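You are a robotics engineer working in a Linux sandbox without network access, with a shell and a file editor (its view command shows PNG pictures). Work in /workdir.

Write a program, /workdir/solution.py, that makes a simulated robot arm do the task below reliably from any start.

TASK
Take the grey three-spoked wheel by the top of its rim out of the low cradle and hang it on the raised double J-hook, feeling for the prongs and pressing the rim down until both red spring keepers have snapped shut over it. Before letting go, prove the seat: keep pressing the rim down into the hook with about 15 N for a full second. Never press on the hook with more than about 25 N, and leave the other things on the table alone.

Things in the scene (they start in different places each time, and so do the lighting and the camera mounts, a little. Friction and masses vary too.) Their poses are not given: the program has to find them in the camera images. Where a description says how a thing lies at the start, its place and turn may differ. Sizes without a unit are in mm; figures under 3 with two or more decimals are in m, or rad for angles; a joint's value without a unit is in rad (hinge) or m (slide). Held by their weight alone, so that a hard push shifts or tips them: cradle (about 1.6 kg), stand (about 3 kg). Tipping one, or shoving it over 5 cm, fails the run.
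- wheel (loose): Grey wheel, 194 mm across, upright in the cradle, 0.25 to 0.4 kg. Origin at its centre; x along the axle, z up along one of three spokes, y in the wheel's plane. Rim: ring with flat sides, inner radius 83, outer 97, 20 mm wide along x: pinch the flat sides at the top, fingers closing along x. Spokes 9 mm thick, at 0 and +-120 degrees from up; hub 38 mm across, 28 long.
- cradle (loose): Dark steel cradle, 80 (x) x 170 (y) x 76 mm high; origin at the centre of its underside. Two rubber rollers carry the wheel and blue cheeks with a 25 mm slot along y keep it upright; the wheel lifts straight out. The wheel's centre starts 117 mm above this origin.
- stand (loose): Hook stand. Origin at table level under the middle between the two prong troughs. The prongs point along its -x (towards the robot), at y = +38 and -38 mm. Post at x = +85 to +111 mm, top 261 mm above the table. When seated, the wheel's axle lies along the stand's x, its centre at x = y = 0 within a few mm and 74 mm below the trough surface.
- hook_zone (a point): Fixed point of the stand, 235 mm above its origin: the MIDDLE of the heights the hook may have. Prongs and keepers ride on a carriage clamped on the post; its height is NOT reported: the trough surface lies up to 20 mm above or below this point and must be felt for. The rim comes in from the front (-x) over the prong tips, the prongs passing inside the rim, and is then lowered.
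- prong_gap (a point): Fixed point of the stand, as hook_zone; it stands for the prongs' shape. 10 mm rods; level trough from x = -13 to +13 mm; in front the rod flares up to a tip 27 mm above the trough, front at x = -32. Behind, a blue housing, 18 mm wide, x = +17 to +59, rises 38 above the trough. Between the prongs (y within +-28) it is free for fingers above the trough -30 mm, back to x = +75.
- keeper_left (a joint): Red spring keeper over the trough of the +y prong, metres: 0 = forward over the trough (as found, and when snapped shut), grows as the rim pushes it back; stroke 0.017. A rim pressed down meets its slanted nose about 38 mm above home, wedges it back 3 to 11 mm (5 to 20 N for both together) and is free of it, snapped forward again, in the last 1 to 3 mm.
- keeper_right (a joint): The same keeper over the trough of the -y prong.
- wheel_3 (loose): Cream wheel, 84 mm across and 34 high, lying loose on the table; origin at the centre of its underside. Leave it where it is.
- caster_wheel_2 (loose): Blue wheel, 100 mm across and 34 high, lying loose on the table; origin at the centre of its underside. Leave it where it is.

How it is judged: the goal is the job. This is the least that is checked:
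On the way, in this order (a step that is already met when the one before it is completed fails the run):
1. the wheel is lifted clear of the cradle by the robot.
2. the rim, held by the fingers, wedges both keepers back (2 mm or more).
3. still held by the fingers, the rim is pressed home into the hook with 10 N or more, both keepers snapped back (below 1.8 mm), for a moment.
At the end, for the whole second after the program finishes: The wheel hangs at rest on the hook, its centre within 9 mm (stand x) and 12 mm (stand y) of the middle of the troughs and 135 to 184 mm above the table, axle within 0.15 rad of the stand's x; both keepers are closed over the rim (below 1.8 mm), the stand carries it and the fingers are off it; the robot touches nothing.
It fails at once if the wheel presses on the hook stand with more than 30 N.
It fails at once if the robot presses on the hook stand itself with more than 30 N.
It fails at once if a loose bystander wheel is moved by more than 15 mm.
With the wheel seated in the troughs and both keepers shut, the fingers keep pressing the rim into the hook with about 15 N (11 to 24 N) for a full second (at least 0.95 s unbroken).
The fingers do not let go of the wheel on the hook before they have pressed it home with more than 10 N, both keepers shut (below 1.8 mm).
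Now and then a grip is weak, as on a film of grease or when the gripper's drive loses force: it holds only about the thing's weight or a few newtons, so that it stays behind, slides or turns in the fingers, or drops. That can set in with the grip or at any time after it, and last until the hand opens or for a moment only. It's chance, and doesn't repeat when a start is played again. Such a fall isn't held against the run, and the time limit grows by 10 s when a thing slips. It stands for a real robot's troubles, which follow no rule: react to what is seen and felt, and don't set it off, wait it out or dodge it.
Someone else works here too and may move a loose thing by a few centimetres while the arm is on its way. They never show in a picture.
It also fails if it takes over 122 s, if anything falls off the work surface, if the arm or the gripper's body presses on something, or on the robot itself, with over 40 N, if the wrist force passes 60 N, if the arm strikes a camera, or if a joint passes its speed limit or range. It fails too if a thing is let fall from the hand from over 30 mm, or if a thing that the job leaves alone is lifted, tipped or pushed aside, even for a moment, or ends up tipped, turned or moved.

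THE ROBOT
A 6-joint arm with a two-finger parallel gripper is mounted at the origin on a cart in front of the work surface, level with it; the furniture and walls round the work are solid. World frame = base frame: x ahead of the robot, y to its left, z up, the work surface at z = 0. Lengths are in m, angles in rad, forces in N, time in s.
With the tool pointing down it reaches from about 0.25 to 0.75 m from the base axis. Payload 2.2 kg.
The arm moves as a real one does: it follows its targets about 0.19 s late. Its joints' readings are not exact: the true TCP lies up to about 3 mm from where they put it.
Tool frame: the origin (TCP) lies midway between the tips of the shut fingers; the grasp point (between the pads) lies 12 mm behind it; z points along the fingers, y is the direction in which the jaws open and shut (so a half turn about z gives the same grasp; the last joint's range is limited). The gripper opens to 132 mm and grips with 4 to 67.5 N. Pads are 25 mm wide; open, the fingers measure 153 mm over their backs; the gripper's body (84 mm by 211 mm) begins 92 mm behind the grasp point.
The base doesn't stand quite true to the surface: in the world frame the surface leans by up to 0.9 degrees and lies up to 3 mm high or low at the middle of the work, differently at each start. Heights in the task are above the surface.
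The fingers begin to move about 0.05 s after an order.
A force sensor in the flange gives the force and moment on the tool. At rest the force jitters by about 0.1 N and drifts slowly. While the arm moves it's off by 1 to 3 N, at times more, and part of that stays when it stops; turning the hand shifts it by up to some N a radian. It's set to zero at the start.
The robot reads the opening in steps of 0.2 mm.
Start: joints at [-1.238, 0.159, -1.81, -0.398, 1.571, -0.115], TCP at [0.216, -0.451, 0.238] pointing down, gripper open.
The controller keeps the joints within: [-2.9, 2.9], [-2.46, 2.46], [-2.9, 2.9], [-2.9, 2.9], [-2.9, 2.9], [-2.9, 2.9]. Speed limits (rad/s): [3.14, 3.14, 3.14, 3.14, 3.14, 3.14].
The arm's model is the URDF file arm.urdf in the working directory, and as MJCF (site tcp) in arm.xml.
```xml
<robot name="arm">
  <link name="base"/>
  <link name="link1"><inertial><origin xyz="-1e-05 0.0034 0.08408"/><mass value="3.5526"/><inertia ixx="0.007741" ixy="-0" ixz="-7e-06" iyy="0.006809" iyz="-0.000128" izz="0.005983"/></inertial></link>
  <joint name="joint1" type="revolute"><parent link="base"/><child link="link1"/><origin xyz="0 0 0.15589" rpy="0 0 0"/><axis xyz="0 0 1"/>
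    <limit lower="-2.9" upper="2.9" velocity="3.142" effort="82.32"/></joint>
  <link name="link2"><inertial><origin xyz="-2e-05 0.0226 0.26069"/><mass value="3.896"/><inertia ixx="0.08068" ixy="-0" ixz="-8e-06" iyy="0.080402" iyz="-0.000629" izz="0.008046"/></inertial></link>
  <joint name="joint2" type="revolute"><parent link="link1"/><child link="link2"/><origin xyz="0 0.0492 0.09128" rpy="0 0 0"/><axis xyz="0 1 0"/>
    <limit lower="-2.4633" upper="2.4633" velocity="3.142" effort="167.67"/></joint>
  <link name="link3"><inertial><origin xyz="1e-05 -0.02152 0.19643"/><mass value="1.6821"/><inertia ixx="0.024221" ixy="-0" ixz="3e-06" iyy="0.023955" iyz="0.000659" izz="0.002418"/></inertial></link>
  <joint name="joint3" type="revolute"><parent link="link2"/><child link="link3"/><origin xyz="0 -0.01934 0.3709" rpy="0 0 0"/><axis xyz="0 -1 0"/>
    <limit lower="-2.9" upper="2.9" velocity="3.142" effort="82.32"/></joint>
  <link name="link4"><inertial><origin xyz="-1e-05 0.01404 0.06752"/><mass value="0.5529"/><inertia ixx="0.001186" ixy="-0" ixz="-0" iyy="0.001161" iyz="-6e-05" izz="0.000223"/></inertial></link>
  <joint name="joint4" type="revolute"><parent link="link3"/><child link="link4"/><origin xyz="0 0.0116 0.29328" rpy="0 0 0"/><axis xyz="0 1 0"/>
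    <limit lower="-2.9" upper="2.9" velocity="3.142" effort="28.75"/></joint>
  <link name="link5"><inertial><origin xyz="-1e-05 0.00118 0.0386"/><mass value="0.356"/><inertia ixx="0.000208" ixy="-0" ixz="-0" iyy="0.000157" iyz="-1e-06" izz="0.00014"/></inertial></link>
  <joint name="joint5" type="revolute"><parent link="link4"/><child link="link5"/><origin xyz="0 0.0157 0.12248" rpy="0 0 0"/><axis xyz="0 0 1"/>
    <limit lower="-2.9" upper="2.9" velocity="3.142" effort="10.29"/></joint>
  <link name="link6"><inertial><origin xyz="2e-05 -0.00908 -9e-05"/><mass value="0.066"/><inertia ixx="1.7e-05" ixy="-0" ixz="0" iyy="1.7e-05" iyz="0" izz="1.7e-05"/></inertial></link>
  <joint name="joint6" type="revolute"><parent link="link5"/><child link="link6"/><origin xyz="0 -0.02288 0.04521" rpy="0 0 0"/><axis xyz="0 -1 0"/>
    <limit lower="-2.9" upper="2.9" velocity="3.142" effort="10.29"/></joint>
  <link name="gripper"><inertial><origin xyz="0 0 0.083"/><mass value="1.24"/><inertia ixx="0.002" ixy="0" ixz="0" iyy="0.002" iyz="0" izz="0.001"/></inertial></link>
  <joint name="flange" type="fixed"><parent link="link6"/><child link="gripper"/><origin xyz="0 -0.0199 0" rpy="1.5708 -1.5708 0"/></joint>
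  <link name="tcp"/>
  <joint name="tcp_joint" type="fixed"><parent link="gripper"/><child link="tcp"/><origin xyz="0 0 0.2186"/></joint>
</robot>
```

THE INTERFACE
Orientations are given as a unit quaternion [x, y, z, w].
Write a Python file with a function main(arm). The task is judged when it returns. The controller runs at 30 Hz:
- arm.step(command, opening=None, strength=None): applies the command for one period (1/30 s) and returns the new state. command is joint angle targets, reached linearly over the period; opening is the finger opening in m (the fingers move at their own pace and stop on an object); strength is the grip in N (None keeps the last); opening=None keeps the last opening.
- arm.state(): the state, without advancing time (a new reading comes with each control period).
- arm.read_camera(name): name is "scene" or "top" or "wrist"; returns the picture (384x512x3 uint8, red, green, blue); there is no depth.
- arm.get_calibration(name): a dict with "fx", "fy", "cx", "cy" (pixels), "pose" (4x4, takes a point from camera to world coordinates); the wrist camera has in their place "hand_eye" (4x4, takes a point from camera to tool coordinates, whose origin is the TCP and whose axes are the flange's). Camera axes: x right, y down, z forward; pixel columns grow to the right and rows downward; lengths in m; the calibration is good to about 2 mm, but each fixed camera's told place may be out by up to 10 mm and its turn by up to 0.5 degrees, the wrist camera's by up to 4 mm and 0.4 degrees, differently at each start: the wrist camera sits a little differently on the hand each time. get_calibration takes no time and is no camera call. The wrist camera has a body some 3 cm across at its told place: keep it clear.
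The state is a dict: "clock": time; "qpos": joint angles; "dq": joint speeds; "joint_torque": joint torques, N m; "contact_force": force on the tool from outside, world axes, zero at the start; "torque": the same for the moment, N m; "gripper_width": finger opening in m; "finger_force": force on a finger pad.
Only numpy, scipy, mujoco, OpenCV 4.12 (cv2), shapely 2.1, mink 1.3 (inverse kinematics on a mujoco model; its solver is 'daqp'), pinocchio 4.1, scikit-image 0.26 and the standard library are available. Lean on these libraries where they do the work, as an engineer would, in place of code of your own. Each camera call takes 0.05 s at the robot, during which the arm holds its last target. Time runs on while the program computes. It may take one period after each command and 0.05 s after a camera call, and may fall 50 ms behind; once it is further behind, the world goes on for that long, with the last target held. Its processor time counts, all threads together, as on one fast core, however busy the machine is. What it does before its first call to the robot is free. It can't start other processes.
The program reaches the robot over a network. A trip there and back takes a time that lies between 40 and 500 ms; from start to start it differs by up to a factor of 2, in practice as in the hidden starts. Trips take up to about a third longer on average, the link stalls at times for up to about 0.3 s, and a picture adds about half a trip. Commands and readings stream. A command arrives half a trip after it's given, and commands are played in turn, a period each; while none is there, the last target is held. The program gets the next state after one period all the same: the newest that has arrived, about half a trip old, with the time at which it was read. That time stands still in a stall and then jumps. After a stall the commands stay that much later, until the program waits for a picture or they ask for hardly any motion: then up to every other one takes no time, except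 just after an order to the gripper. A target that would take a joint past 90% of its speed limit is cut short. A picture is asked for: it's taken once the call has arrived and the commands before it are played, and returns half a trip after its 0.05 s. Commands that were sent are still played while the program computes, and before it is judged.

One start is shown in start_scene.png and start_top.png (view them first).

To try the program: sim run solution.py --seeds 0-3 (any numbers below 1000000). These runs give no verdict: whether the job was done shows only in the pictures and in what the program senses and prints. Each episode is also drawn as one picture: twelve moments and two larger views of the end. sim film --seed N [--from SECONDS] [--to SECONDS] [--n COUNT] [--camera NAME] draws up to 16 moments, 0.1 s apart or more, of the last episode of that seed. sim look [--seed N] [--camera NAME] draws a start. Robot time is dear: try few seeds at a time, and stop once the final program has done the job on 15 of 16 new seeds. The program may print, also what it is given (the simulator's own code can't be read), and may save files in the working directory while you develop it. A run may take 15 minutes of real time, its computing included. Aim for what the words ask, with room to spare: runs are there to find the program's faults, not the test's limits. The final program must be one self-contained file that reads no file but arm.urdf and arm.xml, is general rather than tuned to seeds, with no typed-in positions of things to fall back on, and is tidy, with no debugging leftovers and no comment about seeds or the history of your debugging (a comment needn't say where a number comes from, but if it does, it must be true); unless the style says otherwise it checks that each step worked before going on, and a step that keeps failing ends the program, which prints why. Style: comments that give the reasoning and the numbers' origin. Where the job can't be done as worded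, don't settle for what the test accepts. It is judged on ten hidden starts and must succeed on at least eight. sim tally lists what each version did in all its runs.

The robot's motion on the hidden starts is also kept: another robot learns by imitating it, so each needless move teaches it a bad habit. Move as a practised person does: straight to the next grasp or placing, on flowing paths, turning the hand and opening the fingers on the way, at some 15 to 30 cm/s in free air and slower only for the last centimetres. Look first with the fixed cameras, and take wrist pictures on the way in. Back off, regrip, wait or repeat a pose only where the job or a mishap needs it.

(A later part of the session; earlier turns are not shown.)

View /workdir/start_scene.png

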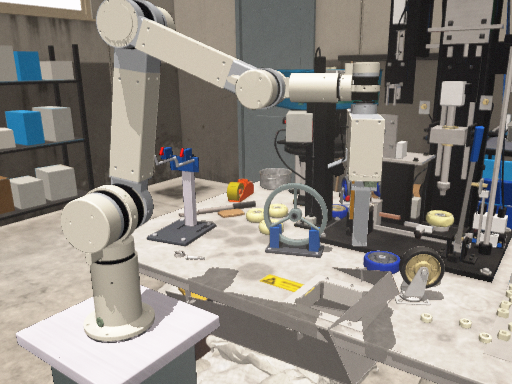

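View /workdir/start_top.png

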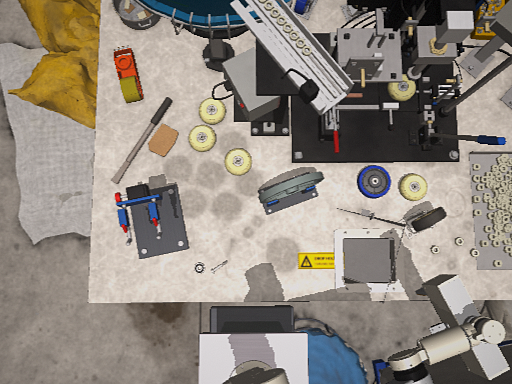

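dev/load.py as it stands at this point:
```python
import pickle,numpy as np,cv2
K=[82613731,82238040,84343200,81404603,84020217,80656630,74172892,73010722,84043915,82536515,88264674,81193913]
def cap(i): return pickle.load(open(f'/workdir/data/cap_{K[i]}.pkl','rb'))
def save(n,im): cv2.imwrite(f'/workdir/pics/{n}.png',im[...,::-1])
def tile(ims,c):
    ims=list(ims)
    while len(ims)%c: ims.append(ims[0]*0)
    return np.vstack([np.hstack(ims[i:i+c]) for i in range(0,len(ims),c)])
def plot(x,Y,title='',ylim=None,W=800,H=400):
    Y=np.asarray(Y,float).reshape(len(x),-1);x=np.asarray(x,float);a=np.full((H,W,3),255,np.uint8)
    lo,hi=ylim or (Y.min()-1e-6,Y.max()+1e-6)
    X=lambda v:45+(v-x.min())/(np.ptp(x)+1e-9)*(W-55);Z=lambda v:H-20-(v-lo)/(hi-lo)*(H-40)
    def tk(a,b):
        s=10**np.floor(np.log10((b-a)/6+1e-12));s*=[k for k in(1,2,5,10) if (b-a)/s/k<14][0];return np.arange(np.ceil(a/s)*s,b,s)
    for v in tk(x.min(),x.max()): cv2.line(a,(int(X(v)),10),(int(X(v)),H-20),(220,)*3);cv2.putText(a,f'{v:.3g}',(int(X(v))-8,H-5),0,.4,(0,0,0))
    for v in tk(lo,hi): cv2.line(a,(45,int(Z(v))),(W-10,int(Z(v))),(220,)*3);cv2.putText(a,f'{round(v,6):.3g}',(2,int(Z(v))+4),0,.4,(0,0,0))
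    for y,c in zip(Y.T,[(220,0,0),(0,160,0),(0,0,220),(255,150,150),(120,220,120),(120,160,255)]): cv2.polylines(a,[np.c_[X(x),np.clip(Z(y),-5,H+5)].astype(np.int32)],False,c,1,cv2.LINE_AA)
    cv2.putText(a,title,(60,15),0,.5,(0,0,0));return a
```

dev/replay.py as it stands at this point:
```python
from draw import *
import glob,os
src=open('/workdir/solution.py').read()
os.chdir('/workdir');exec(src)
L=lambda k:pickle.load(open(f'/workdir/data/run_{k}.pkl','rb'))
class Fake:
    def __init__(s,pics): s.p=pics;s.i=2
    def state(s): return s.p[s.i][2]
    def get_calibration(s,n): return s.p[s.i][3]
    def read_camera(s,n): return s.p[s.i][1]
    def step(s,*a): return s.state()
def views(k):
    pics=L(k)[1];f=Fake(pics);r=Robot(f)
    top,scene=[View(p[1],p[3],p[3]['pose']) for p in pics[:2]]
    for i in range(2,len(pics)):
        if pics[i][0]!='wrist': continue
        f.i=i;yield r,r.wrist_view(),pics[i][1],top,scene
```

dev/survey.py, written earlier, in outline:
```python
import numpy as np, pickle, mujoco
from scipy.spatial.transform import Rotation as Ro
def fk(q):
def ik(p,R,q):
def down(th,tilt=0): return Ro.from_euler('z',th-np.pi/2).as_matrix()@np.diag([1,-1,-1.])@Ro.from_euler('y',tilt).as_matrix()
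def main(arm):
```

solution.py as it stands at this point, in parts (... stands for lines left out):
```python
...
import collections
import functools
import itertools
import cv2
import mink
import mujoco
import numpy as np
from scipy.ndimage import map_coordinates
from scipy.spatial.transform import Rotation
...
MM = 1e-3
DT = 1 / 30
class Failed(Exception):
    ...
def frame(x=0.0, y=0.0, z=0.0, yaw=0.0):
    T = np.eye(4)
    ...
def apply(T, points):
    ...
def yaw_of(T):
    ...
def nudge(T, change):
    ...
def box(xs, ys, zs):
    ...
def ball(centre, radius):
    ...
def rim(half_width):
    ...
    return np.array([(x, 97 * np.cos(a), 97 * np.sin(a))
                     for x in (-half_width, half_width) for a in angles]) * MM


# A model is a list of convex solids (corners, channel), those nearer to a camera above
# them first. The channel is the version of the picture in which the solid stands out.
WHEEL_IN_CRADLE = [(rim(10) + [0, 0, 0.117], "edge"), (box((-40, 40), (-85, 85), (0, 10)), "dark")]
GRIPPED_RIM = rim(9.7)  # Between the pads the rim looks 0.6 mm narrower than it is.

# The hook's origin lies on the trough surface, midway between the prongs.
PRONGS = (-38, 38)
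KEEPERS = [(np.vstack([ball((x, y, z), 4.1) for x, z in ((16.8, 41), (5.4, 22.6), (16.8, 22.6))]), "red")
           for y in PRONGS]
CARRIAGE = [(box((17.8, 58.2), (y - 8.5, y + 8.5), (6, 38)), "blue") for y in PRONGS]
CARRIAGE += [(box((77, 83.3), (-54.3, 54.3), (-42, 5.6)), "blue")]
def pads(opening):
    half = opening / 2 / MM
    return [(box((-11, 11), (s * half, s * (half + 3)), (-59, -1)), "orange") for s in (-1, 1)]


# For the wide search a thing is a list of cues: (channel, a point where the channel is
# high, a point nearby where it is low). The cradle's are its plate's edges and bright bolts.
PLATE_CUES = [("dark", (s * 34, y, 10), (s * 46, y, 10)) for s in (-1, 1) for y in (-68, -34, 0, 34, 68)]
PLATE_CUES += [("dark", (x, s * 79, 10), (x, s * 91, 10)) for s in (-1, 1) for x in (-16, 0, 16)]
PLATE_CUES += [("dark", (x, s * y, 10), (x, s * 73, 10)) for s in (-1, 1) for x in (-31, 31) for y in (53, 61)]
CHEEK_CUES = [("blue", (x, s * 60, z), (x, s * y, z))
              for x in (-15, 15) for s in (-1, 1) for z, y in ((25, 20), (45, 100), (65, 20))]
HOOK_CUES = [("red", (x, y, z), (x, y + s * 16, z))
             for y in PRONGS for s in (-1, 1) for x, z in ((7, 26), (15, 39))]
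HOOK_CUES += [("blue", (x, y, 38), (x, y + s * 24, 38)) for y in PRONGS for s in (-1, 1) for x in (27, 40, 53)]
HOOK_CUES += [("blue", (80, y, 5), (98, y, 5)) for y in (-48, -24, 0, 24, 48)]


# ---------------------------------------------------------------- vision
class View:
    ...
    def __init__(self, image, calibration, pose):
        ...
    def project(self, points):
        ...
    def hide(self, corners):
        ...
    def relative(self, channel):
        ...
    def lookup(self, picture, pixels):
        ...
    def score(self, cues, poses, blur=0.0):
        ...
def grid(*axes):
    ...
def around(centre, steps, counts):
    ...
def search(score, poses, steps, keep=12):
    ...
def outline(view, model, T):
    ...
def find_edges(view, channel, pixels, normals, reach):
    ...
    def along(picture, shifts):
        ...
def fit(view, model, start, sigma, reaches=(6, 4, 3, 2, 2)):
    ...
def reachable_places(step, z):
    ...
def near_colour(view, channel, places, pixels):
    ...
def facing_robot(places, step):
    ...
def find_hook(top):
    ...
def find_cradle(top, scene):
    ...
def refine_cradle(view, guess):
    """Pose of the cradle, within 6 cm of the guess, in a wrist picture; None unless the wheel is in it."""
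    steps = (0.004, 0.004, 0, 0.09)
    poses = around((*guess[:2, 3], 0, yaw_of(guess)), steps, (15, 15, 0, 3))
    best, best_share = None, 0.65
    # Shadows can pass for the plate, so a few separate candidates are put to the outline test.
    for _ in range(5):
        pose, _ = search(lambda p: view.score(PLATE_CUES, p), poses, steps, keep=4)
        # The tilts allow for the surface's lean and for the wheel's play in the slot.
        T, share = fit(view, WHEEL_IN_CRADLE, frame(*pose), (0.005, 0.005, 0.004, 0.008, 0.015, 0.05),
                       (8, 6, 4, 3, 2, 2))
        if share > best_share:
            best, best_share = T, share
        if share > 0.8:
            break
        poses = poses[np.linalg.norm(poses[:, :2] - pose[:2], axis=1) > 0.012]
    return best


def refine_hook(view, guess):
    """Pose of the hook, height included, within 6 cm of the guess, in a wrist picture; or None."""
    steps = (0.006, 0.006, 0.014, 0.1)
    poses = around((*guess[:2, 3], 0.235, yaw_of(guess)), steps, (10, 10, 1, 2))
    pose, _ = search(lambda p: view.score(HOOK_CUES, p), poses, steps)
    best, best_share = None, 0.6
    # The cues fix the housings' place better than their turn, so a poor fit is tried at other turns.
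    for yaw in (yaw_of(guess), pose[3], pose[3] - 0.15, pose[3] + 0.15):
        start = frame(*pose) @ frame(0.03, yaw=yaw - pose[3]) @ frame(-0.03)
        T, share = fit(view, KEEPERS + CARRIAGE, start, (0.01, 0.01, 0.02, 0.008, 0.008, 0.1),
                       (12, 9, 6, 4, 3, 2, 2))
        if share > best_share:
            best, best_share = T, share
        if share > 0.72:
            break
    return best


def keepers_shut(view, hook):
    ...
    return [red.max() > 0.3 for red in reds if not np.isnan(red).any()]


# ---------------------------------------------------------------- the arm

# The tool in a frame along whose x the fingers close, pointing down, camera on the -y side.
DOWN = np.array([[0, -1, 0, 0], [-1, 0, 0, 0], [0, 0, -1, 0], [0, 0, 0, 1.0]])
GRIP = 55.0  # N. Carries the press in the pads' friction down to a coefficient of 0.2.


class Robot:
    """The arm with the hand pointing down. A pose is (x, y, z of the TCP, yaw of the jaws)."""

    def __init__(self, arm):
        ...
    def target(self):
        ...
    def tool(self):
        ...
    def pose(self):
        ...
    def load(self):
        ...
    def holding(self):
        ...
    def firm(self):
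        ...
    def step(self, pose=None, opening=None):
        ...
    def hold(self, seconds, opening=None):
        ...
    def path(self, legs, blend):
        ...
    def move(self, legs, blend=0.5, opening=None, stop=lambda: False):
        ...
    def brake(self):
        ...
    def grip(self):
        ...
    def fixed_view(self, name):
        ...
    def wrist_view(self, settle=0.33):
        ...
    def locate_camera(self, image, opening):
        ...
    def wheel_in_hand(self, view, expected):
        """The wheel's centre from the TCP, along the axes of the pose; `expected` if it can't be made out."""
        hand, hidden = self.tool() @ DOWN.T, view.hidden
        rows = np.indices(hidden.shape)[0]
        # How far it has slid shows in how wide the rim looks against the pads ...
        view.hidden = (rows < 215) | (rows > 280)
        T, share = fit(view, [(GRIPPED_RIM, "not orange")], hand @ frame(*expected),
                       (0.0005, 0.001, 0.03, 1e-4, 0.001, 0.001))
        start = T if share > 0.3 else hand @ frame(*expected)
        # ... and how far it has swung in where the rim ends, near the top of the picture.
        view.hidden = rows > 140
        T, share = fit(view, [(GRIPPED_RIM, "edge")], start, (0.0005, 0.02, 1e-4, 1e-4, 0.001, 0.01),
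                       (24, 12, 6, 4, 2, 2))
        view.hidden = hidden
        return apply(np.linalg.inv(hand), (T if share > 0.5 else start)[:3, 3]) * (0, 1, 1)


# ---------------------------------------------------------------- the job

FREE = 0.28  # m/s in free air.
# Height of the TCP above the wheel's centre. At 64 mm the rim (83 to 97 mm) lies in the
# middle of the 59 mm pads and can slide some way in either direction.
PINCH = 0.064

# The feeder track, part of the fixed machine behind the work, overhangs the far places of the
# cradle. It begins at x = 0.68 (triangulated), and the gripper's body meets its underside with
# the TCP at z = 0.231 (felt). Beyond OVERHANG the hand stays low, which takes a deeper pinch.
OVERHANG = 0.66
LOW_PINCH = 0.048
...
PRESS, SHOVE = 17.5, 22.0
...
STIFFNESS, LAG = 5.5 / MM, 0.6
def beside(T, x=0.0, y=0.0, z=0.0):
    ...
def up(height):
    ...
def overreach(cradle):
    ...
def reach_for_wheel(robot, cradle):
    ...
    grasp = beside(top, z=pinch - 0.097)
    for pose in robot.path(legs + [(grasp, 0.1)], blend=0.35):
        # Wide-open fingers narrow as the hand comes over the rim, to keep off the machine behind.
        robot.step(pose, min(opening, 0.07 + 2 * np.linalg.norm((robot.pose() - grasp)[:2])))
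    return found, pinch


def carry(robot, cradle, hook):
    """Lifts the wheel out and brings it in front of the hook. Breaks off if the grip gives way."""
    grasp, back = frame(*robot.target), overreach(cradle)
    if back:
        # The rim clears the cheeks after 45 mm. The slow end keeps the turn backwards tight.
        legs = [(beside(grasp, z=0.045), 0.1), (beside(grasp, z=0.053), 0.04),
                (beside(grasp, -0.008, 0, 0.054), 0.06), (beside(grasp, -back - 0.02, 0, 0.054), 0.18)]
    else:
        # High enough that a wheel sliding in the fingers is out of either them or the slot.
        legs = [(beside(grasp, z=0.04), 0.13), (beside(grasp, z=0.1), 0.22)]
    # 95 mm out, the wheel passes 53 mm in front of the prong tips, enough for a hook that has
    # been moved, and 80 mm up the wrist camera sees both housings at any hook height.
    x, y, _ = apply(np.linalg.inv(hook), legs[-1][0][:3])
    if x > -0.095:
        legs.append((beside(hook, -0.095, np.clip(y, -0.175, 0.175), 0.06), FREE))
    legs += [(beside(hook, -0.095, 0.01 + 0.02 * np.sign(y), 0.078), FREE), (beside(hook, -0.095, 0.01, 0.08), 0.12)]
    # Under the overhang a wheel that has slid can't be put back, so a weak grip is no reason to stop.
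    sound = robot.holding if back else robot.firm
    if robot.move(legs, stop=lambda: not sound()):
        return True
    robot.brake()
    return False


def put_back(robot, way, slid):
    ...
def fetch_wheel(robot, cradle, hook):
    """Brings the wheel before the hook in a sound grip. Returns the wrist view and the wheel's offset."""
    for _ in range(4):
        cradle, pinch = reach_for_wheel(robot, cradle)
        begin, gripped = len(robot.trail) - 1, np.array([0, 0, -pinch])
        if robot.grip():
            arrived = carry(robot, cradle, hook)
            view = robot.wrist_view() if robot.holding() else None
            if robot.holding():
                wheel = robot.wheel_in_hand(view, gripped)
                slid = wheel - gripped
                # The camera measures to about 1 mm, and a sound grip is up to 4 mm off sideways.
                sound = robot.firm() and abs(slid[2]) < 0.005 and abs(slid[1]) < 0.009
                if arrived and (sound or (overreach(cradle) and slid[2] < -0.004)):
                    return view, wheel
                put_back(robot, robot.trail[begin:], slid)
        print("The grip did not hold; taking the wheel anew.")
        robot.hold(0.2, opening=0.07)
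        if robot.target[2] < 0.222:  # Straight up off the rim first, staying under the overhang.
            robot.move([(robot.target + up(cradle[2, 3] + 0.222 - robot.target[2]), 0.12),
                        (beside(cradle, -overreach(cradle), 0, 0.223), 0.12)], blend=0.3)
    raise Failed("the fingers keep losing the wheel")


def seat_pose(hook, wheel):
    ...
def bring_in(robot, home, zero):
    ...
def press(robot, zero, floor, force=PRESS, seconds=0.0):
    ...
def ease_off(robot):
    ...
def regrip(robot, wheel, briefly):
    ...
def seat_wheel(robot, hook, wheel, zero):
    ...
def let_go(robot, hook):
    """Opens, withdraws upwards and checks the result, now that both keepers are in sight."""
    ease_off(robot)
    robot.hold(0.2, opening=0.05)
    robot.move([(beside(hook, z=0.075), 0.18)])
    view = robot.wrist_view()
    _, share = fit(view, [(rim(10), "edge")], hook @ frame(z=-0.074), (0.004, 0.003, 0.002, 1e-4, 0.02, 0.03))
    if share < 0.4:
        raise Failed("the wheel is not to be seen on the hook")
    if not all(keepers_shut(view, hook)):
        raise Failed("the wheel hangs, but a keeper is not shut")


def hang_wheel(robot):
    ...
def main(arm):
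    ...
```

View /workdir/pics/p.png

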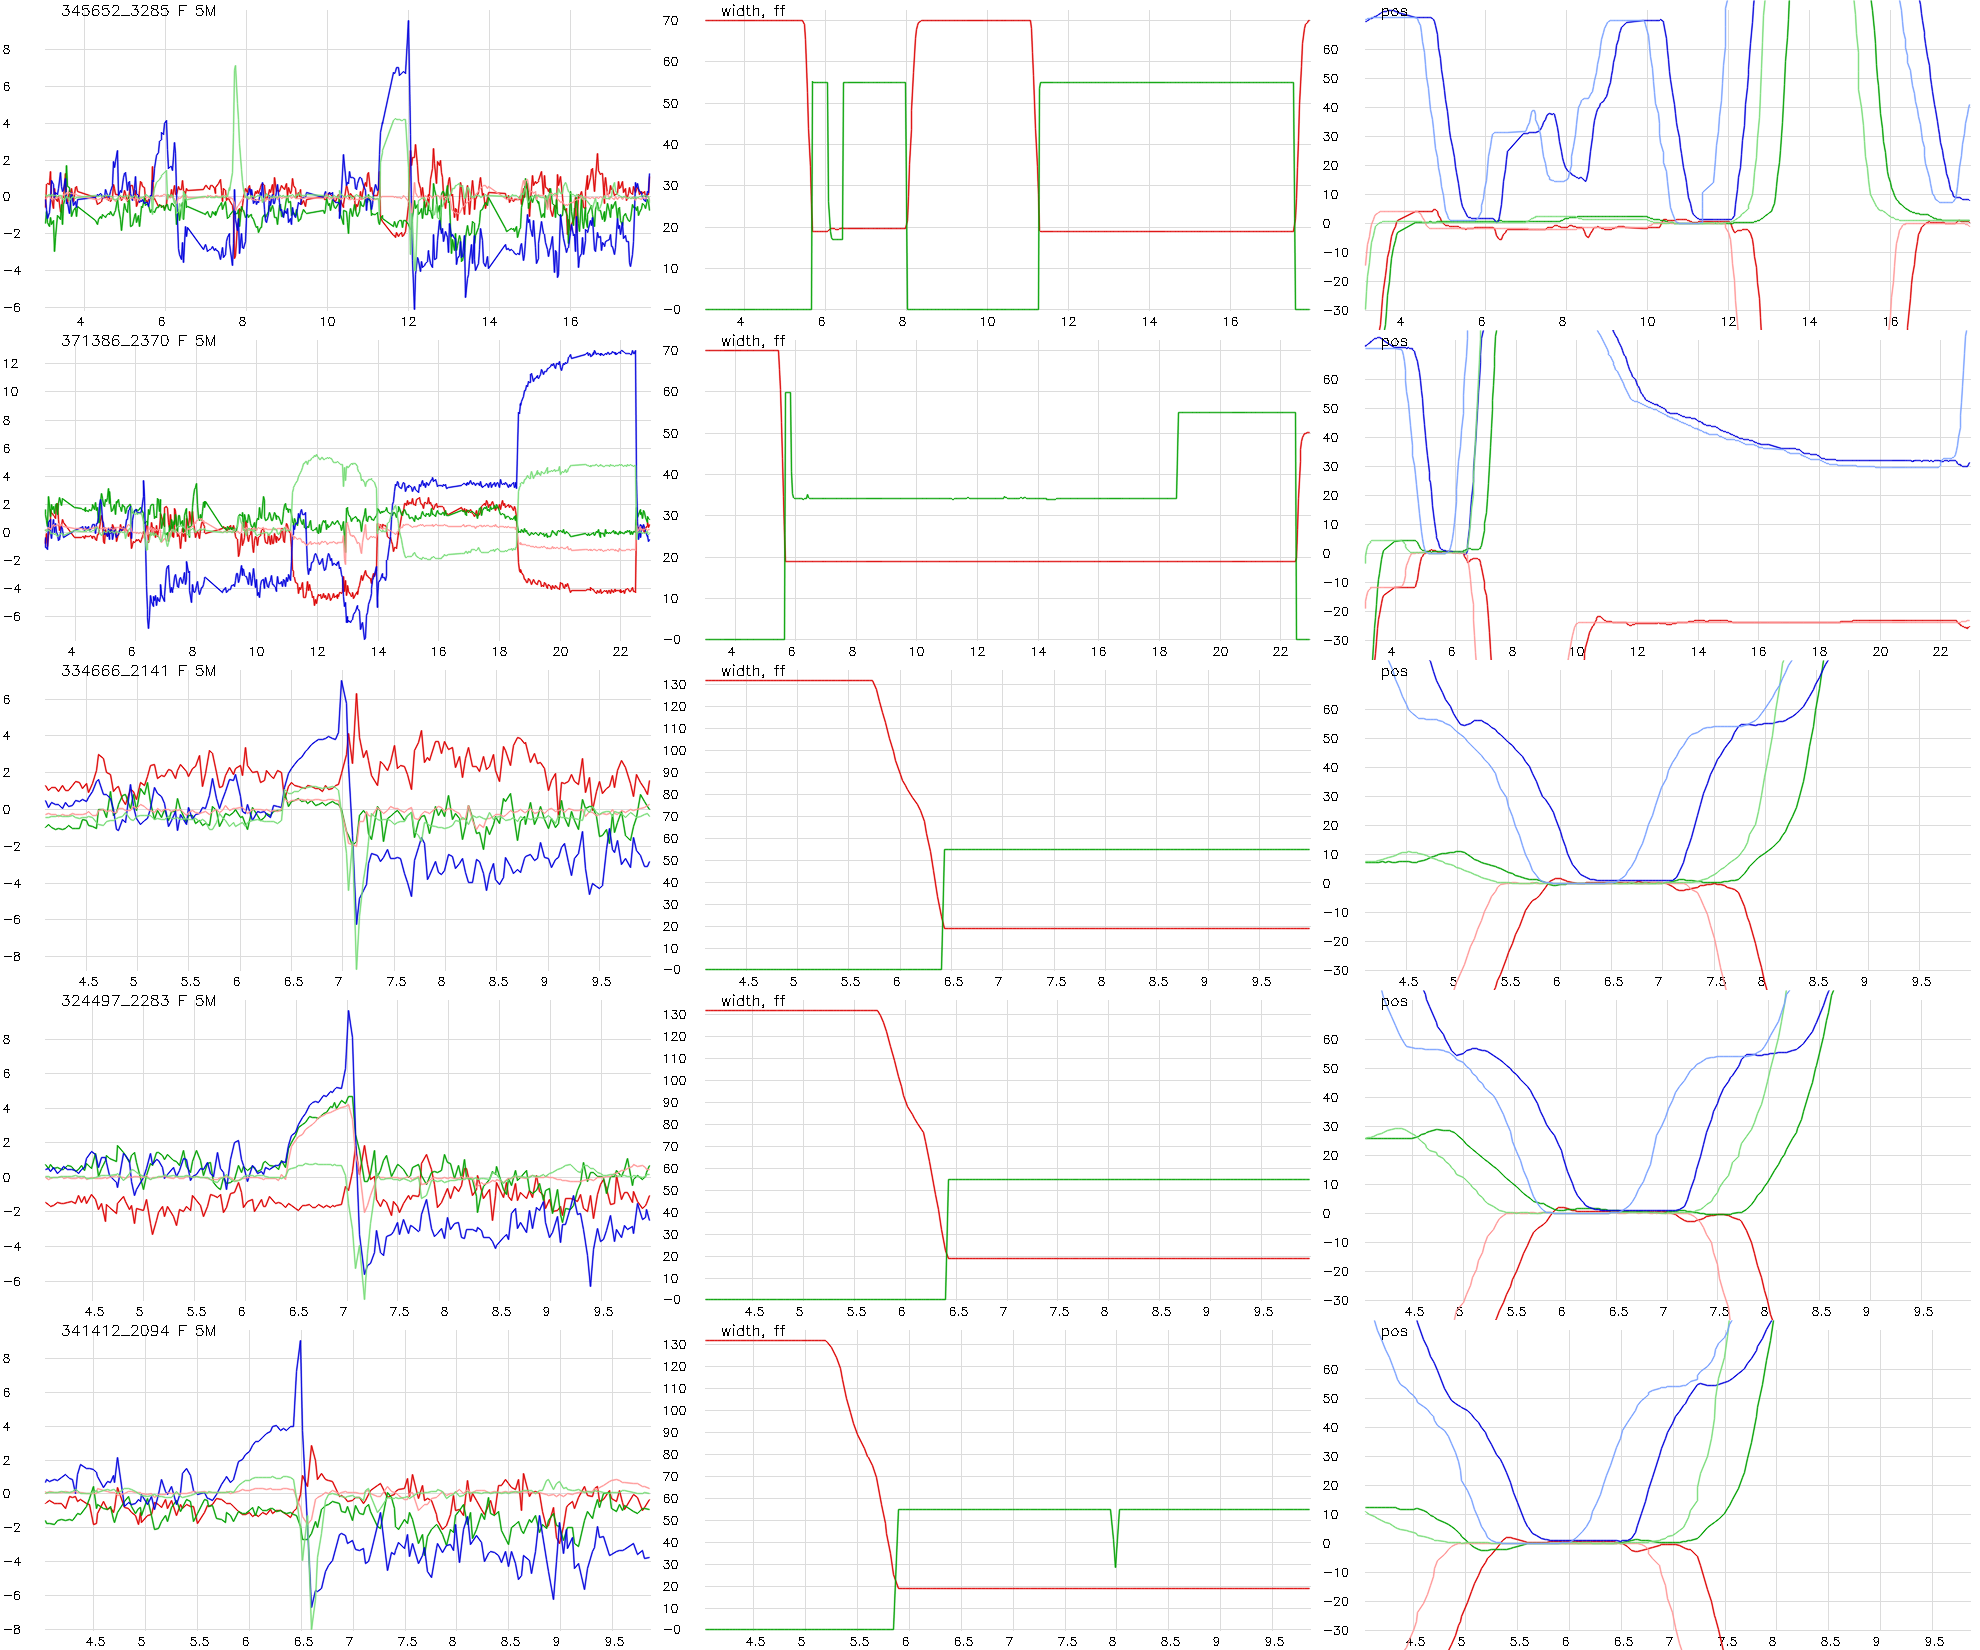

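```bash
cd /workdir/dev; cat > ff.py <<'E'
from load import *
import sys,glob,os
for f in sorted(glob.glob('../data/run_*'),key=os.path.getmtime)[int(sys.argv[1]):]:
    log=pickle.load(open(f,'rb'))[0];o=[];p=None
    for l in log:
        s=l[2];k=(round(s['gripper_width']*1e3,1),round(s['finger_force']))
        if k[0]<23 and (p is None or abs(k[0]-p[0])>.1 or abs(k[1]-p[1])>2): o.append(f"{s['clock']:.2f}:{k[0]}/{k[1]}");p=k
    print(f[12:],' '.join(o[:40]))
E
python3 ff.py 0; cd ..; sim tally; sim film --seed 7 --from 5.5 --to 8 --n 8 --camera wrist
```

```text
341412_303.pkl 
334666_308.pkl 
371386_797.pkl 5.51:20.9/0 5.54:19.2/55
373677_1943.pkl 5.42:19.4/55 18.30:21.3/0
338059_1970.pkl 6.13:19.6/56 6.14:19.4/55
356187_1832.pkl 4.88:19.4/56 4.92:19.2/55 17.23:22.4/0
334666_2141.pkl 6.43:19.0/55 20.18:22.2/0
341412_2094.pkl 5.90:19.0/55 6.60:18.7/55 6.66:19.0/55 7.97:19.0/41 7.98:19.0/29 8.03:19.0/55 19.71:20.0/0
371386_2370.pkl 5.67:19.0/60 5.86:19.0/41 5.89:19.0/36 18.62:19.0/55 22.52:20.0/0
349348_1999.pkl 5.46:19.0/55 18.70:19.8/0 18.72:22.2/0
324497_2283.pkl 6.39:22.6/0 6.42:19.0/55 7.17:18.7/55 7.20:19.0/55 21.57:20.9/0
345652_3285.pkl 5.69:19.0/55 6.08:19.2/26 6.12:19.6/19 6.25:19.4/17 6.35:19.6/17 6.39:19.8/17 6.42:20.0/17 6.46:19.6/55 8.02:21.7/0 11.29:19.2/53 11.32:19.0/55 17.61:22.2/0 20.82:19.2/55 20.84:19.0/55 21.02:19.2/41 21.05:19.6/13 21.07:19.8/8 21.35:19.6/6 21.38:19.4/6 22.07:19.2/6 22.59:19.4/6 26.11:19.4/55 26.14:19.2/55 32.38:22.4/0
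version 1, dev/cap.py: 12 runs, on seeds 0-11; peak wrist force 0 N, highest fall 0 mm, largest shift of a thing to be left alone 0 mm
version 2, dev/survey.py: 1 runs, on seeds 0; peak wrist force 1 N, highest fall 0 mm, largest shift of a thing to be left alone 0 mm
version 3, dev/e1.py: 1 runs, on seeds 0; peak wrist force 19 N, highest fall 0 mm, largest shift of a thing to be left alone 0 mm
version 4, dev/d.py: 6 runs, on seeds 1-6; peak wrist force 70 N, highest fall 0 mm, largest shift of a thing to be left alone 0 mm
version 5, dev/e2.py: 1 runs, on seeds 8; peak wrist force 41 N, highest fall 0 mm, largest shift of a thing to be left alone 0 mm
version 6, dev/d.py: 6 runs, on seeds 2,4-5,7,9,11; peak wrist force 18 N, highest fall 4 mm, largest shift of a thing to be left alone 0 mm
The program as it stands hasn't run.
picture: /workdir/pics/part_2_7.png
```

```bash
cd /workdir; sim run dev/d.py --seeds 4,7 | grep -v drawn; cd dev; python3 ff.py -2
```

View /workdir/pics/part_2_7.png

```text
seed 4: ran (22.02 s, 0.34 s of it while the program computed)
  peaks (forces smoothed over 0.04 s; joint_speed as a share of its limit): {'wrist_N': 14.58, 'joint_speed': 0.27}
  printed:
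      refine_cradle (([540.7, -108.5, -1.7], 0.06, 'shift', [10.0, -4.5, -1.7], 0.03), [0.97, 0.88])
      wheel_in_hand ([-0.0, -1.7, -67.8], [0.84, 0.71])
      refine_hook (([519.7, 188.2, 232.5], 0.17, 'shift', [9.7, 0.2, -2.5], -0.01), [0.86])
      bring_in True
      press (True, 16.8, [2.4, 0.5, -2.9], [-4.2, -1.3, 17.1, -0.5, 0.9, -0.0])
      keepers_shut ([True], [0.86])
      press (True, 18.3, [2.6, 0.6, -3.0], [-4.9, -1.5, 17.7, -0.5, 1.0, -0.1])
      keepers_shut ([True, True], [0.7, 0.74])
      let_go [0.2, 0.4, 3.9, -0.0, -0.0, -0.0]
    Done: the wheel hangs on the hook with both keepers shut.
    log 371386_2010 low-ff samples 1 [(18.975, 9.372178874909878)]
seed 7: ran (41.1 s, 0.48 s of it while the program computed)
  peaks (forces smoothed over 0.04 s; joint_speed as a share of its limit): {'wrist_N': 15.14, 'joint_speed': 0.26}
  printed:
      refine_cradle (([511.7, 38.2, -1.0], 0.09, 'shift', [-5.6, 0.9, -1.0], -0.03), [0.95, 0.87])
      wheel_in_hand ([-0.0, -2.0, -69.7], [0.79, 0.8])
    The grip did not hold; taking the wheel anew.
      refine_cradle (([509.6, 37.8, -2.1], 0.1, 'shift', [-2.1, -0.4, -1.1], 0.0), [0.9])
      wheel_in_hand ([-0.0, -1.2, -69.0], [0.77, 0.75])
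    The grip did not hold; taking the wheel anew.
      refine_cradle (([508.8, 37.8, -2.0], 0.1, 'shift', [-0.8, -0.1, 0.0], 0.0), [0.88])
      wheel_in_hand ([-0.0, -1.4, -68.9], [0.77, 0.8])
      refine_hook (([444.0, 227.2, 226.5], 0.05, 'shift', [4.0, 1.2, -8.5], -0.02), [0.91])
      bring_in True
      press (True, 36.1, [2.5, 0.9, -2.5], [-5.1, -1.1, 16.9, -0.4, 1.1, -0.0])
      keepers_shut ([True], [0.83])
      press (True, 37.6, [2.5, 0.9, -2.5], [-5.2, -1.2, 17.0, -0.4, 1.1, -0.0])
      keepers_shut ([True, True], [0.78, 0.79])
      let_go [-0.6, 0.7, 2.2, -0.0, -0.0, 0.0]
    Done: the wheel hangs on the hook with both keepers shut.
    log 345652_3933 low-ff samples 1 [(21.5167, 0.0256703031482175)]
2 run
371386_2010.pkl 5.48:19.0/40 5.52:19.0/58 6.23:19.0/63 6.27:19.0/59 18.98:19.2/9
345652_3933.pkl 5.69:19.2/54 5.72:19.0/55 12.13:21.1/0 15.30:19.0/55 21.52:20.0/0 24.88:19.0/55 38.17:21.1/0
```

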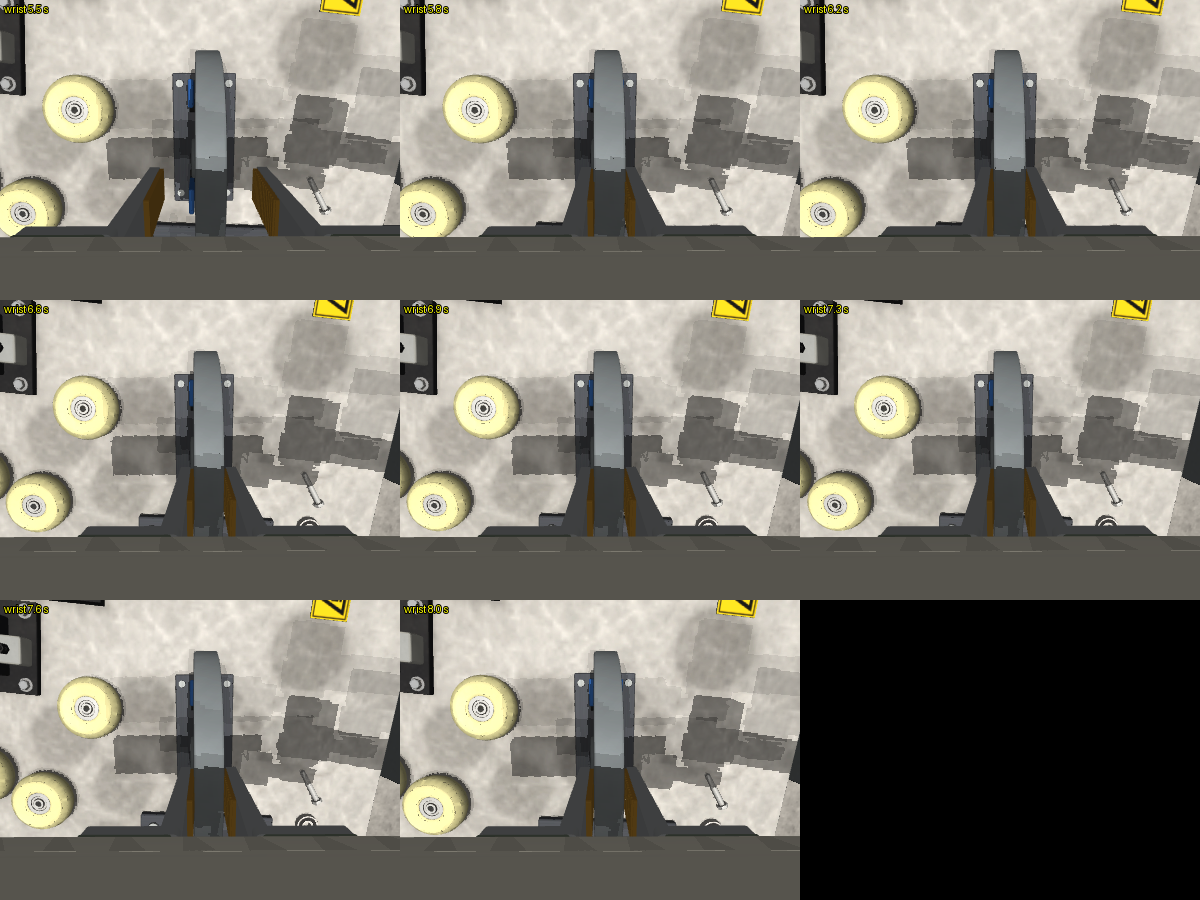

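```bash
cd /workdir; python3 - <<'E'
s=open('solution.py').read()
s=s.replace('''GRIPPED_RIM = rim(9.7)  # Between the pads the rim looks 0.6 mm narrower than it is.
''','')
s=s.replace('''        # How far it has slid shows in how wide the rim looks against the pads ...
''','''        # How far it has slid shows in how wide the rim looks against the pads (which give a
        # little, so that what is seen of it is as wide as the opening) ...
''').replace('[(GRIPPED_RIM, "not orange")]','[(rim(self.state["gripper_width"] / 2 / MM), "not orange")]').replace('[(GRIPPED_RIM, "edge")]','[(rim(10), "edge")]')
open('solution.py','w').write(s)
E
cat solution.py - > dev/e3.py <<'E'
def main(arm):
    global GRIP
    r=Robot(arm);top,scene=r.fixed_view('top'),r.fixed_view('scene');c=find_cradle(top,scene)
    r.move([(beside(c,z=.25),.28)],opening=.07);c=refine_cradle(r.wrist_view(.6),c);t=frame(*apply(c,(0,0,.214)),yaw_of(c))
    for pinch,GRIP in((.078,55),(.070,55),(.064,55),(.048,55),(.064,35),(.048,35)):
        g=beside(t,z=pinch-.097);r.move([(g,.1)]);r.hold(.4);r.grip();e=np.array([0,0,-pinch])
        f=lambda:(r.wheel_in_hand(r.wrist_view(.1),e)[2].round(4).item(),round(r.state['gripper_width']*1e3,1),round(r.state['finger_force']))
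        a=f();r.move([(g+up(.025),.13)]);b=f();r.hold(.8);d=f();r.move([(g+up(.001),.06)]);r.hold(.3);z=r.load()
        r.move([(g+up(-.005),.01)]);r.hold(.8);print(pinch,GRIP,a,b,d,'push',(r.load()-z)[2].round(1),((r.pose()-g)[2]*1e3).round(1),round(r.state['finger_force']))
        r.move([(g,.03)],.2);r.hold(.4,opening=.04)
E
sim run dev/e3.py --seeds 4
```

```text
seed 4: ran (57.07 s, 0.22 s of it while the program computed)
  peaks (forces smoothed over 0.04 s; joint_speed as a share of its limit): {'wrist_N': 30.64, 'joint_speed': 0.27}
  printed:
    0.078 55 (-0.0768, 19.6, 55) (-0.0769, 19.6, 55) (-0.0771, 19.6, 55) push 23.7 0.0 55
    0.07 55 (-0.0696, 19.4, 55) (-0.0696, 19.4, 55) (-0.0697, 19.4, 55) push 24.3 0.3 55
    0.064 55 (-0.064, 19.0, 56) (-0.064, 19.0, 56) (-0.0641, 19.0, 56) push 24.0 0.0 56
    0.048 55 (-0.0471, 19.0, 55) (-0.047, 19.0, 55) (-0.047, 19.0, 55) push 23.8 0.1 55
    0.064 35 (-0.0626, 19.0, 35) (-0.0626, 19.0, 35) (-0.0625, 19.0, 35) push 20.1 -0.4 35
    0.048 35 (-0.0454, 19.0, 30) (-0.0472, 19.0, 35) (-0.0471, 19.0, 35) push 26.3 2.5 35
seed 4 drawn, picture: /workdir/pics/film_30_4.png
1 run
```

```bash
cd /workdir/dev; cat > v4.py <<'E'
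from replay import *
import sys
ims=[]
for k in sys.argv[1:]:
    for i,(r,v,im,top,scene) in enumerate(views(k)):
        if i==0:
            C=refine_cradle(v,find_cradle(top,scene));print(k,P(C),apply(C,(0,0,.214)).round(4),P(r.hand_eye)[:3]);im=im.copy();im[v.hidden>0,0]+=30;ims.append(draw(im,v,[(WHEEL_IN_CRADLE,C)],3,1.5)[100:1000,300:1100])
        if i==1:
            print(r.wheel_in_hand(v,np.array([0,0,-.05])).round(4));H=refine_hook(v,find_hook(top));print(P(H))
        if i==2: print('true',((r.pose()[2]-H[2,3]+.0735)*1e3).round(1),r.wheel_in_hand(v,np.array([0,0,-.05])).round(4))
    log=L(k)[0];from survey import fk
    l=[l for l in log if l[2]['finger_force']>20][3];print('grasp z',fk(l[2]['qpos'])[:3,3].round(4))
save('z',tile(ims,2))
E
OMP_NUM_THREADS=1 python3 v4.py 341412_2094 334666_2141 349348_1999 324497_2283
```

View /workdir/pics/z.png

```text
341412_2094 [ 595.4 -142.9   -6.3    0.2   -0.    -6.6] [ 0.5953 -0.1437  0.2077] [  70.7   -7.6 -197.4]
[ 0.      0.0007 -0.0502]
[406.6 311.7 230.7   0.2   0.8  -1.6]
true 53.2 [ 0.      0.0003 -0.0502]
grasp z [ 0.5957 -0.1437  0.1595]
334666_2141 [ 621.6 -190.5   -3.3    0.1   -0.2   -9. ] [ 0.6207 -0.1906  0.2107] [  64.9   -8.  -198.5]
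[ 0.     -0.001  -0.0535]
[504.7 295.8 232.3   0.3   0.8   1.5]
true 54.1 [ 0.     -0.0007 -0.0538]
grasp z [ 0.621  -0.1907  0.1625]
349348_1999 [ 562.4 -143.2   -4.5   -0.2    0.5   23.8] [ 0.5639 -0.1417  0.2094] [  67.7   -8.7 -195.8]
[ 0.      0.0004 -0.0486]
[475.  273.9 209.9  -0.2   0.7  -4.4]
true 50.0 [-0.     -0.0002 -0.0486]
grasp z [ 0.5641 -0.1418  0.1609]
324497_2283 [ 622.8 -172.8   -4.1   -0.2   -0.6  -21.7] [ 0.6212 -0.1711  0.2099] [  71.    -8.2 -198.3]
[ 0.     -0.0016 -0.051 ]
[473.2 193.6 232.4  -0.2   0.9  -4.4]
true 51.0 [ 0.     -0.0022 -0.0509]
grasp z [ 0.6218 -0.1704  0.1617]
```

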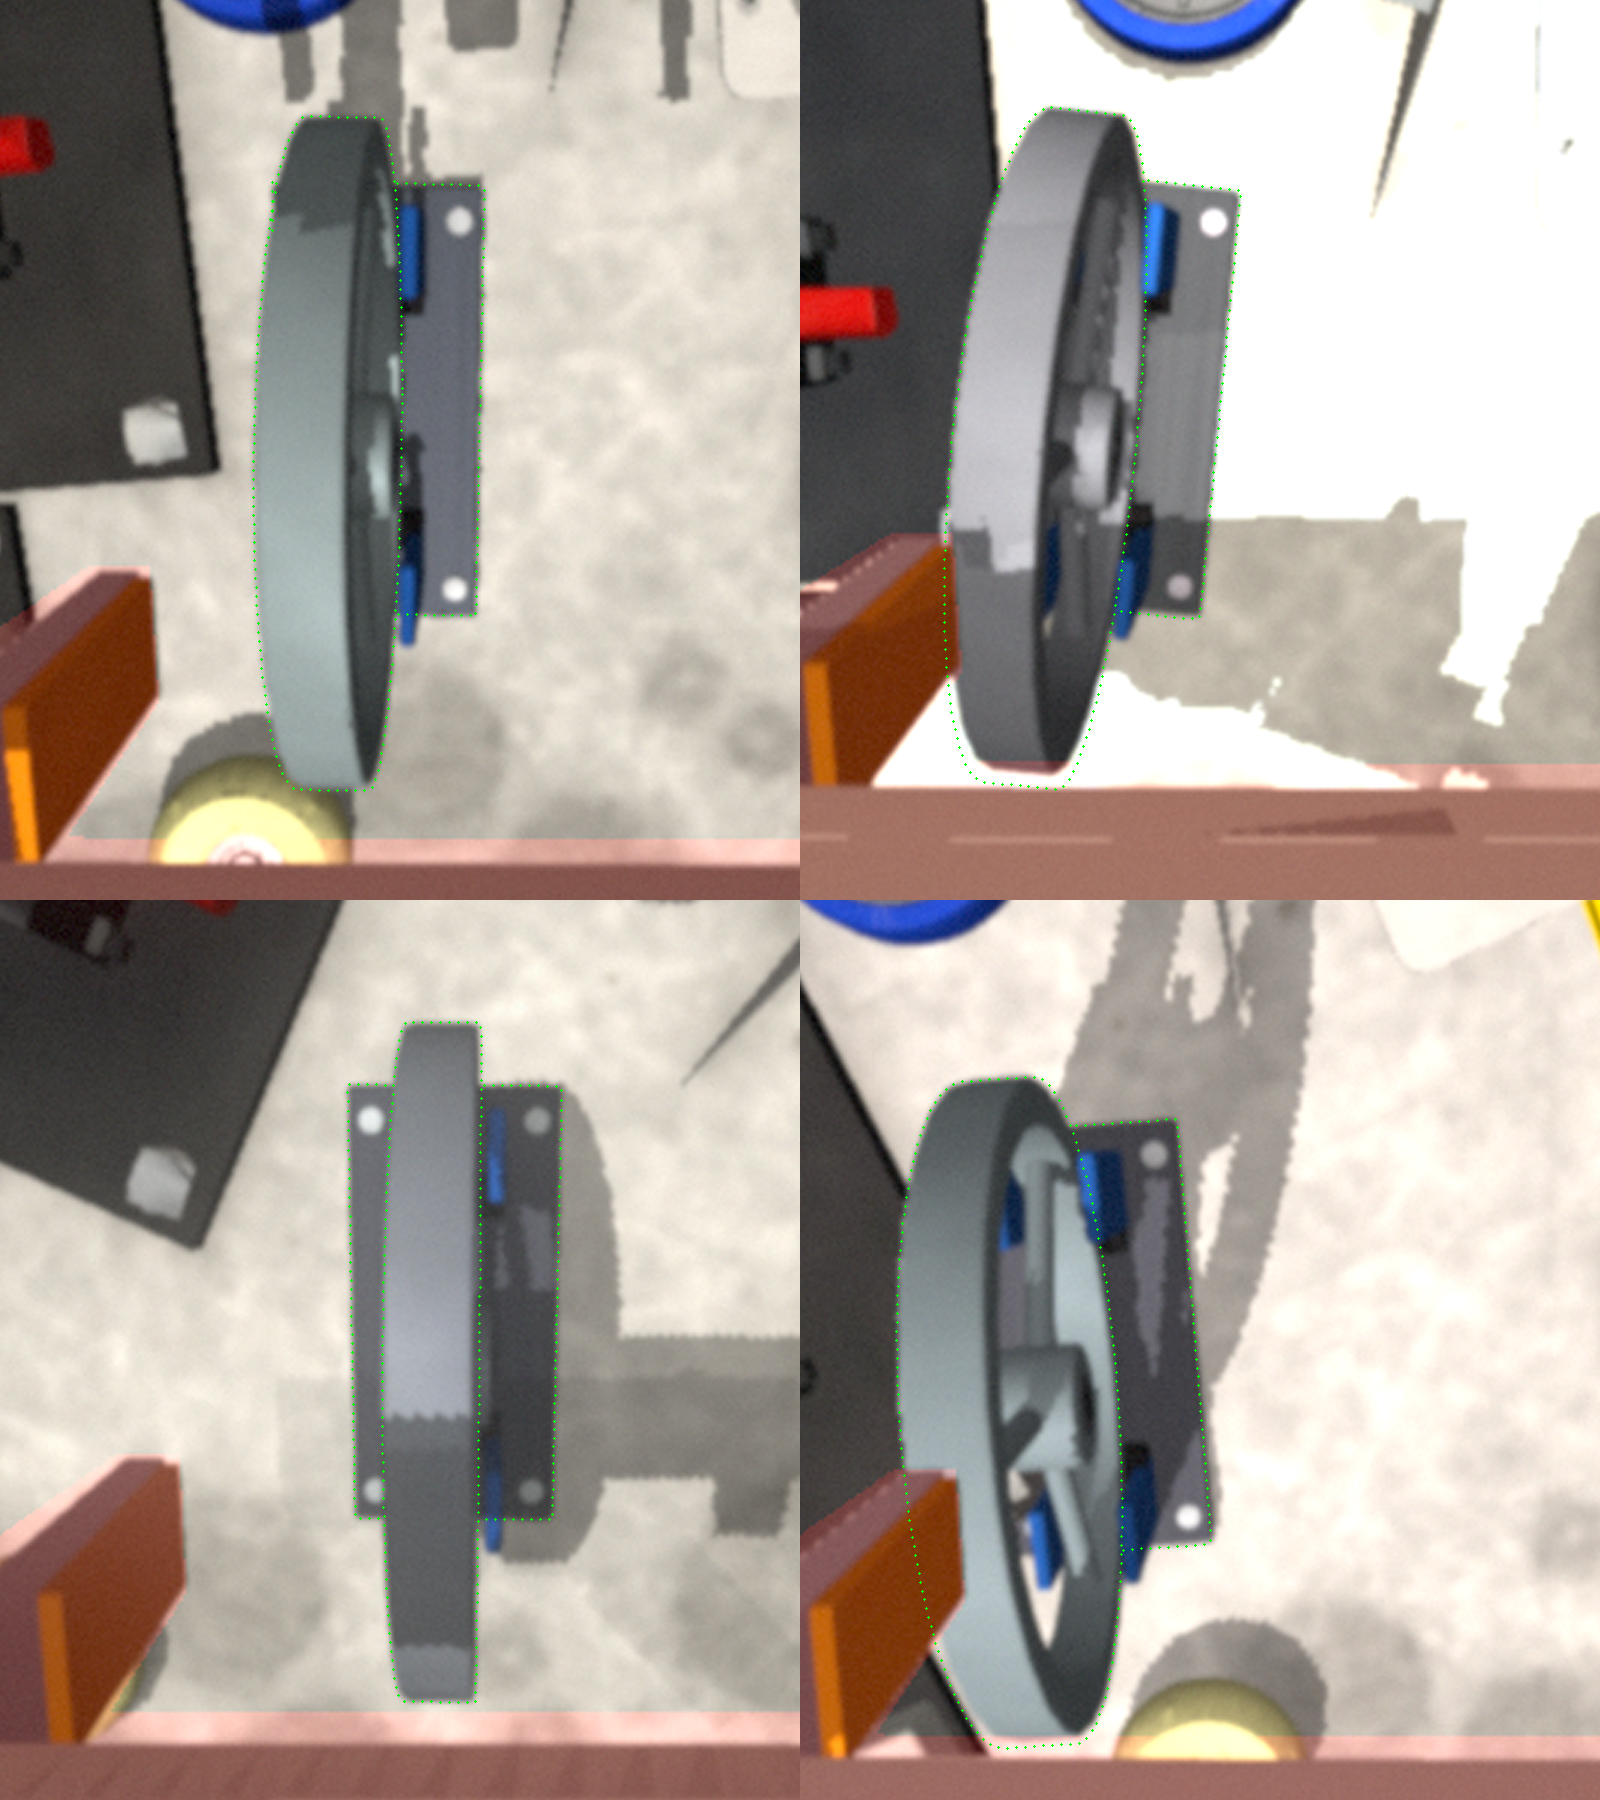

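```bash
cd /workdir; python3 - <<'E'
s=open('solution.py').read()
def rep(a,b):
    global s
    assert s.count(a)==1,a
    s=s.replace(a,b)
rep('''HOOK_CUES = [("red"''','''CHEEK_TOP_CUES = [("blue", (x, s * y, 74), (x, s * beside_y, 74))
                  for x in (-15, 15) for s in (-1, 1) for y, beside_y in ((50, 32), (70, 88))]
HOOK_CUES = [("red"''')
rep("search(lambda p: view.score(PLATE_CUES, p), poses, steps, keep=4)","search(lambda p: view.score(PLATE_CUES + CHEEK_TOP_CUES, p), poses, steps, keep=4)")
rep("(0.005, 0.005, 0.004, 0.008, 0.015, 0.05),\n                       (8, 6, 4, 3, 2, 2))","(0.006, 0.006, 0.007, 0.008, 0.015, 0.06),\n                       (10, 8, 6, 4, 3, 2, 2))")
rep("best, best_share = None, 0.65","best, best_share = None, 0.6")
rep('''# Height of the TCP above the wheel's centre. At 64 mm the rim (83 to 97 mm) lies in the
# middle of the 59 mm pads and can slide some way in either direction.
PINCH = 0.064''','''# Height of the TCP above the wheel's centre. At 70 mm the rim (83 to 97 mm) lies just behind
# the grasp point, and can slide 27 mm before it is lost.
PINCH = 0.070''')
rep("GRIP = 55.0  # N. Carries the press in the pads' friction down to a coefficient of 0.2.","GRIP = 50.0  # N. Two pads carry a 20 N press by friction down to a coefficient of 0.2.")
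rep('''def carry(robot, cradle, hook):
    """Lifts the wheel out and brings it in front of the hook. Breaks off if the grip gives way."""
    grasp, back = frame(*robot.target), overreach(cradle)
''','''def carry(robot, grasp, back, hook):
    """Lifts the wheel out and brings it in front of the hook. Breaks off if the grip gives way."""
''')
rep('''    # 95 mm out, the wheel''','''    legs = [(robot.target, FREE)] + [leg for leg in legs if leg[0][2] > robot.target[2]]
    # 95 mm out, the wheel''')
rep('''    if x > -0.095:
''','''    if x > -0.09:
''')
a=s.index('        begin, gripped = len');b=s.index('        print("The grip did not hold')
s=s[:a]+'''        begin, grasp, back = len(robot.trail) - 1, frame(*robot.target), overreach(cradle)
        gripped, sound = np.array([0, 0, -pinch]), robot.grip()
        while sound:
            arrived = carry(robot, grasp, back, hook)
            view = robot.wrist_view() if robot.holding() else None
            if not robot.holding():
                break
            wheel = robot.wheel_in_hand(view, gripped)
            slid = wheel - gripped
            # A sound grip is up to 6 mm off the planned one; more than that is a slip.
            sound = robot.firm() and np.abs(slid).max() < 0.009
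            # Under the overhang there is no room to put back a wheel that hangs lower.
            if arrived and (sound or (back and slid[2] < -0.006)):
                return view, wheel
            if not sound:
                put_back(robot, robot.trail[begin:], slid)
'''+s[b:]
rep('''    # Under the overhang a wheel that has slid can't be put back, so a weak grip is no reason to stop.
''','''    # Coming from under the overhang, whether to turn back is settled only in front of the hook.
''')
open('solution.py','w').write(s)
E
cd dev; cat > t7.py <<'E'
from replay import *
import time
rng=np.random.default_rng(0);_f=fit;SH=[]
def fit(*a,**k):
    r=_f(*a,**k);SH.append(round(float(r[1]),2));return r
for f in sorted(glob.glob('data/run_*'),key=os.path.getmtime):
    k=f[9:-4]
    if len(L(k)[1])<3: continue
    for i,(r,v,im,top,scene) in enumerate(views(k)):
        if i>0: break
        g=find_cradle(top,scene);o=[]
        for j in range(4):
            SH.clear();C=refine_cradle(v,g@frame(*(rng.uniform(-.035,.035,2)*(j>0)),0,rng.uniform(-.15,.15)*(j>0)));o.append((None if C is None else (apply(C,(0,0,.214))*1e3).round(1).tolist(),list(SH)))
        print(k,*o)
E
OMP_NUM_THREADS=1 python3 t7.py
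```

```text
371386_797 ([543.1, -107.3, 211.5], []) ([543.1, -107.3, 211.6], []) ([543.1, -107.3, 211.6], []) ([543.1, -107.3, 211.5], [])
373677_1943 ([569.0, -46.0, 208.6], []) ([569.0, -46.0, 208.6], []) ([569.0, -46.0, 208.6], []) ([569.0, -46.0, 208.6], [])
338059_1970 ([482.3, -2.9, 206.5], []) ([482.3, -2.9, 206.5], []) ([482.3, -2.9, 206.5], []) ([482.3, -2.9, 206.5], [])
356187_1832 ([431.8, -141.4, 212.0], []) ([431.8, -141.4, 212.0], []) ([431.8, -141.4, 212.0], []) ([431.8, -141.4, 212.0], [])
334666_2141 ([621.5, -191.1, 207.7], []) ([621.4, -191.0, 208.0], []) ([621.4, -191.0, 208.0], []) ([621.5, -191.1, 207.6], [])
341412_2094 ([595.5, -143.7, 206.5], []) ([595.5, -143.7, 206.6], []) ([595.5, -143.7, 206.5], []) ([595.5, -143.7, 206.6], [])
371386_2370 ([542.5, -108.4, 212.1], []) ([542.5, -108.4, 212.1], []) ([542.5, -108.4, 212.1], []) ([542.5, -108.4, 212.1], [])
349348_1999 ([563.9, -141.6, 209.1], []) ([563.9, -141.6, 209.1], []) ([563.9, -141.6, 209.1], []) ([563.9, -141.6, 209.1], [])
324497_2283 ([621.6, -171.3, 208.8], []) ([621.6, -171.3, 208.8], []) ([621.6, -171.3, 208.8], []) ([621.6, -171.3, 208.8], [])
345652_3285 ([511.3, 37.2, 212.9], []) ([511.3, 37.2, 212.9], []) ([511.3, 37.2, 212.9], []) ([511.3, 37.2, 212.9], [])
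371386_2010 ([542.6, -108.2, 212.1], []) ([542.6, -108.2, 212.1], []) ([542.6, -108.2, 212.1], []) ([542.6, -108.2, 212.1], [])
345652_3933 ([511.3, 37.2, 212.9], []) ([511.3, 37.2, 212.9], []) ([511.3, 37.2, 212.9], []) ([511.3, 37.2, 212.9], [])
```

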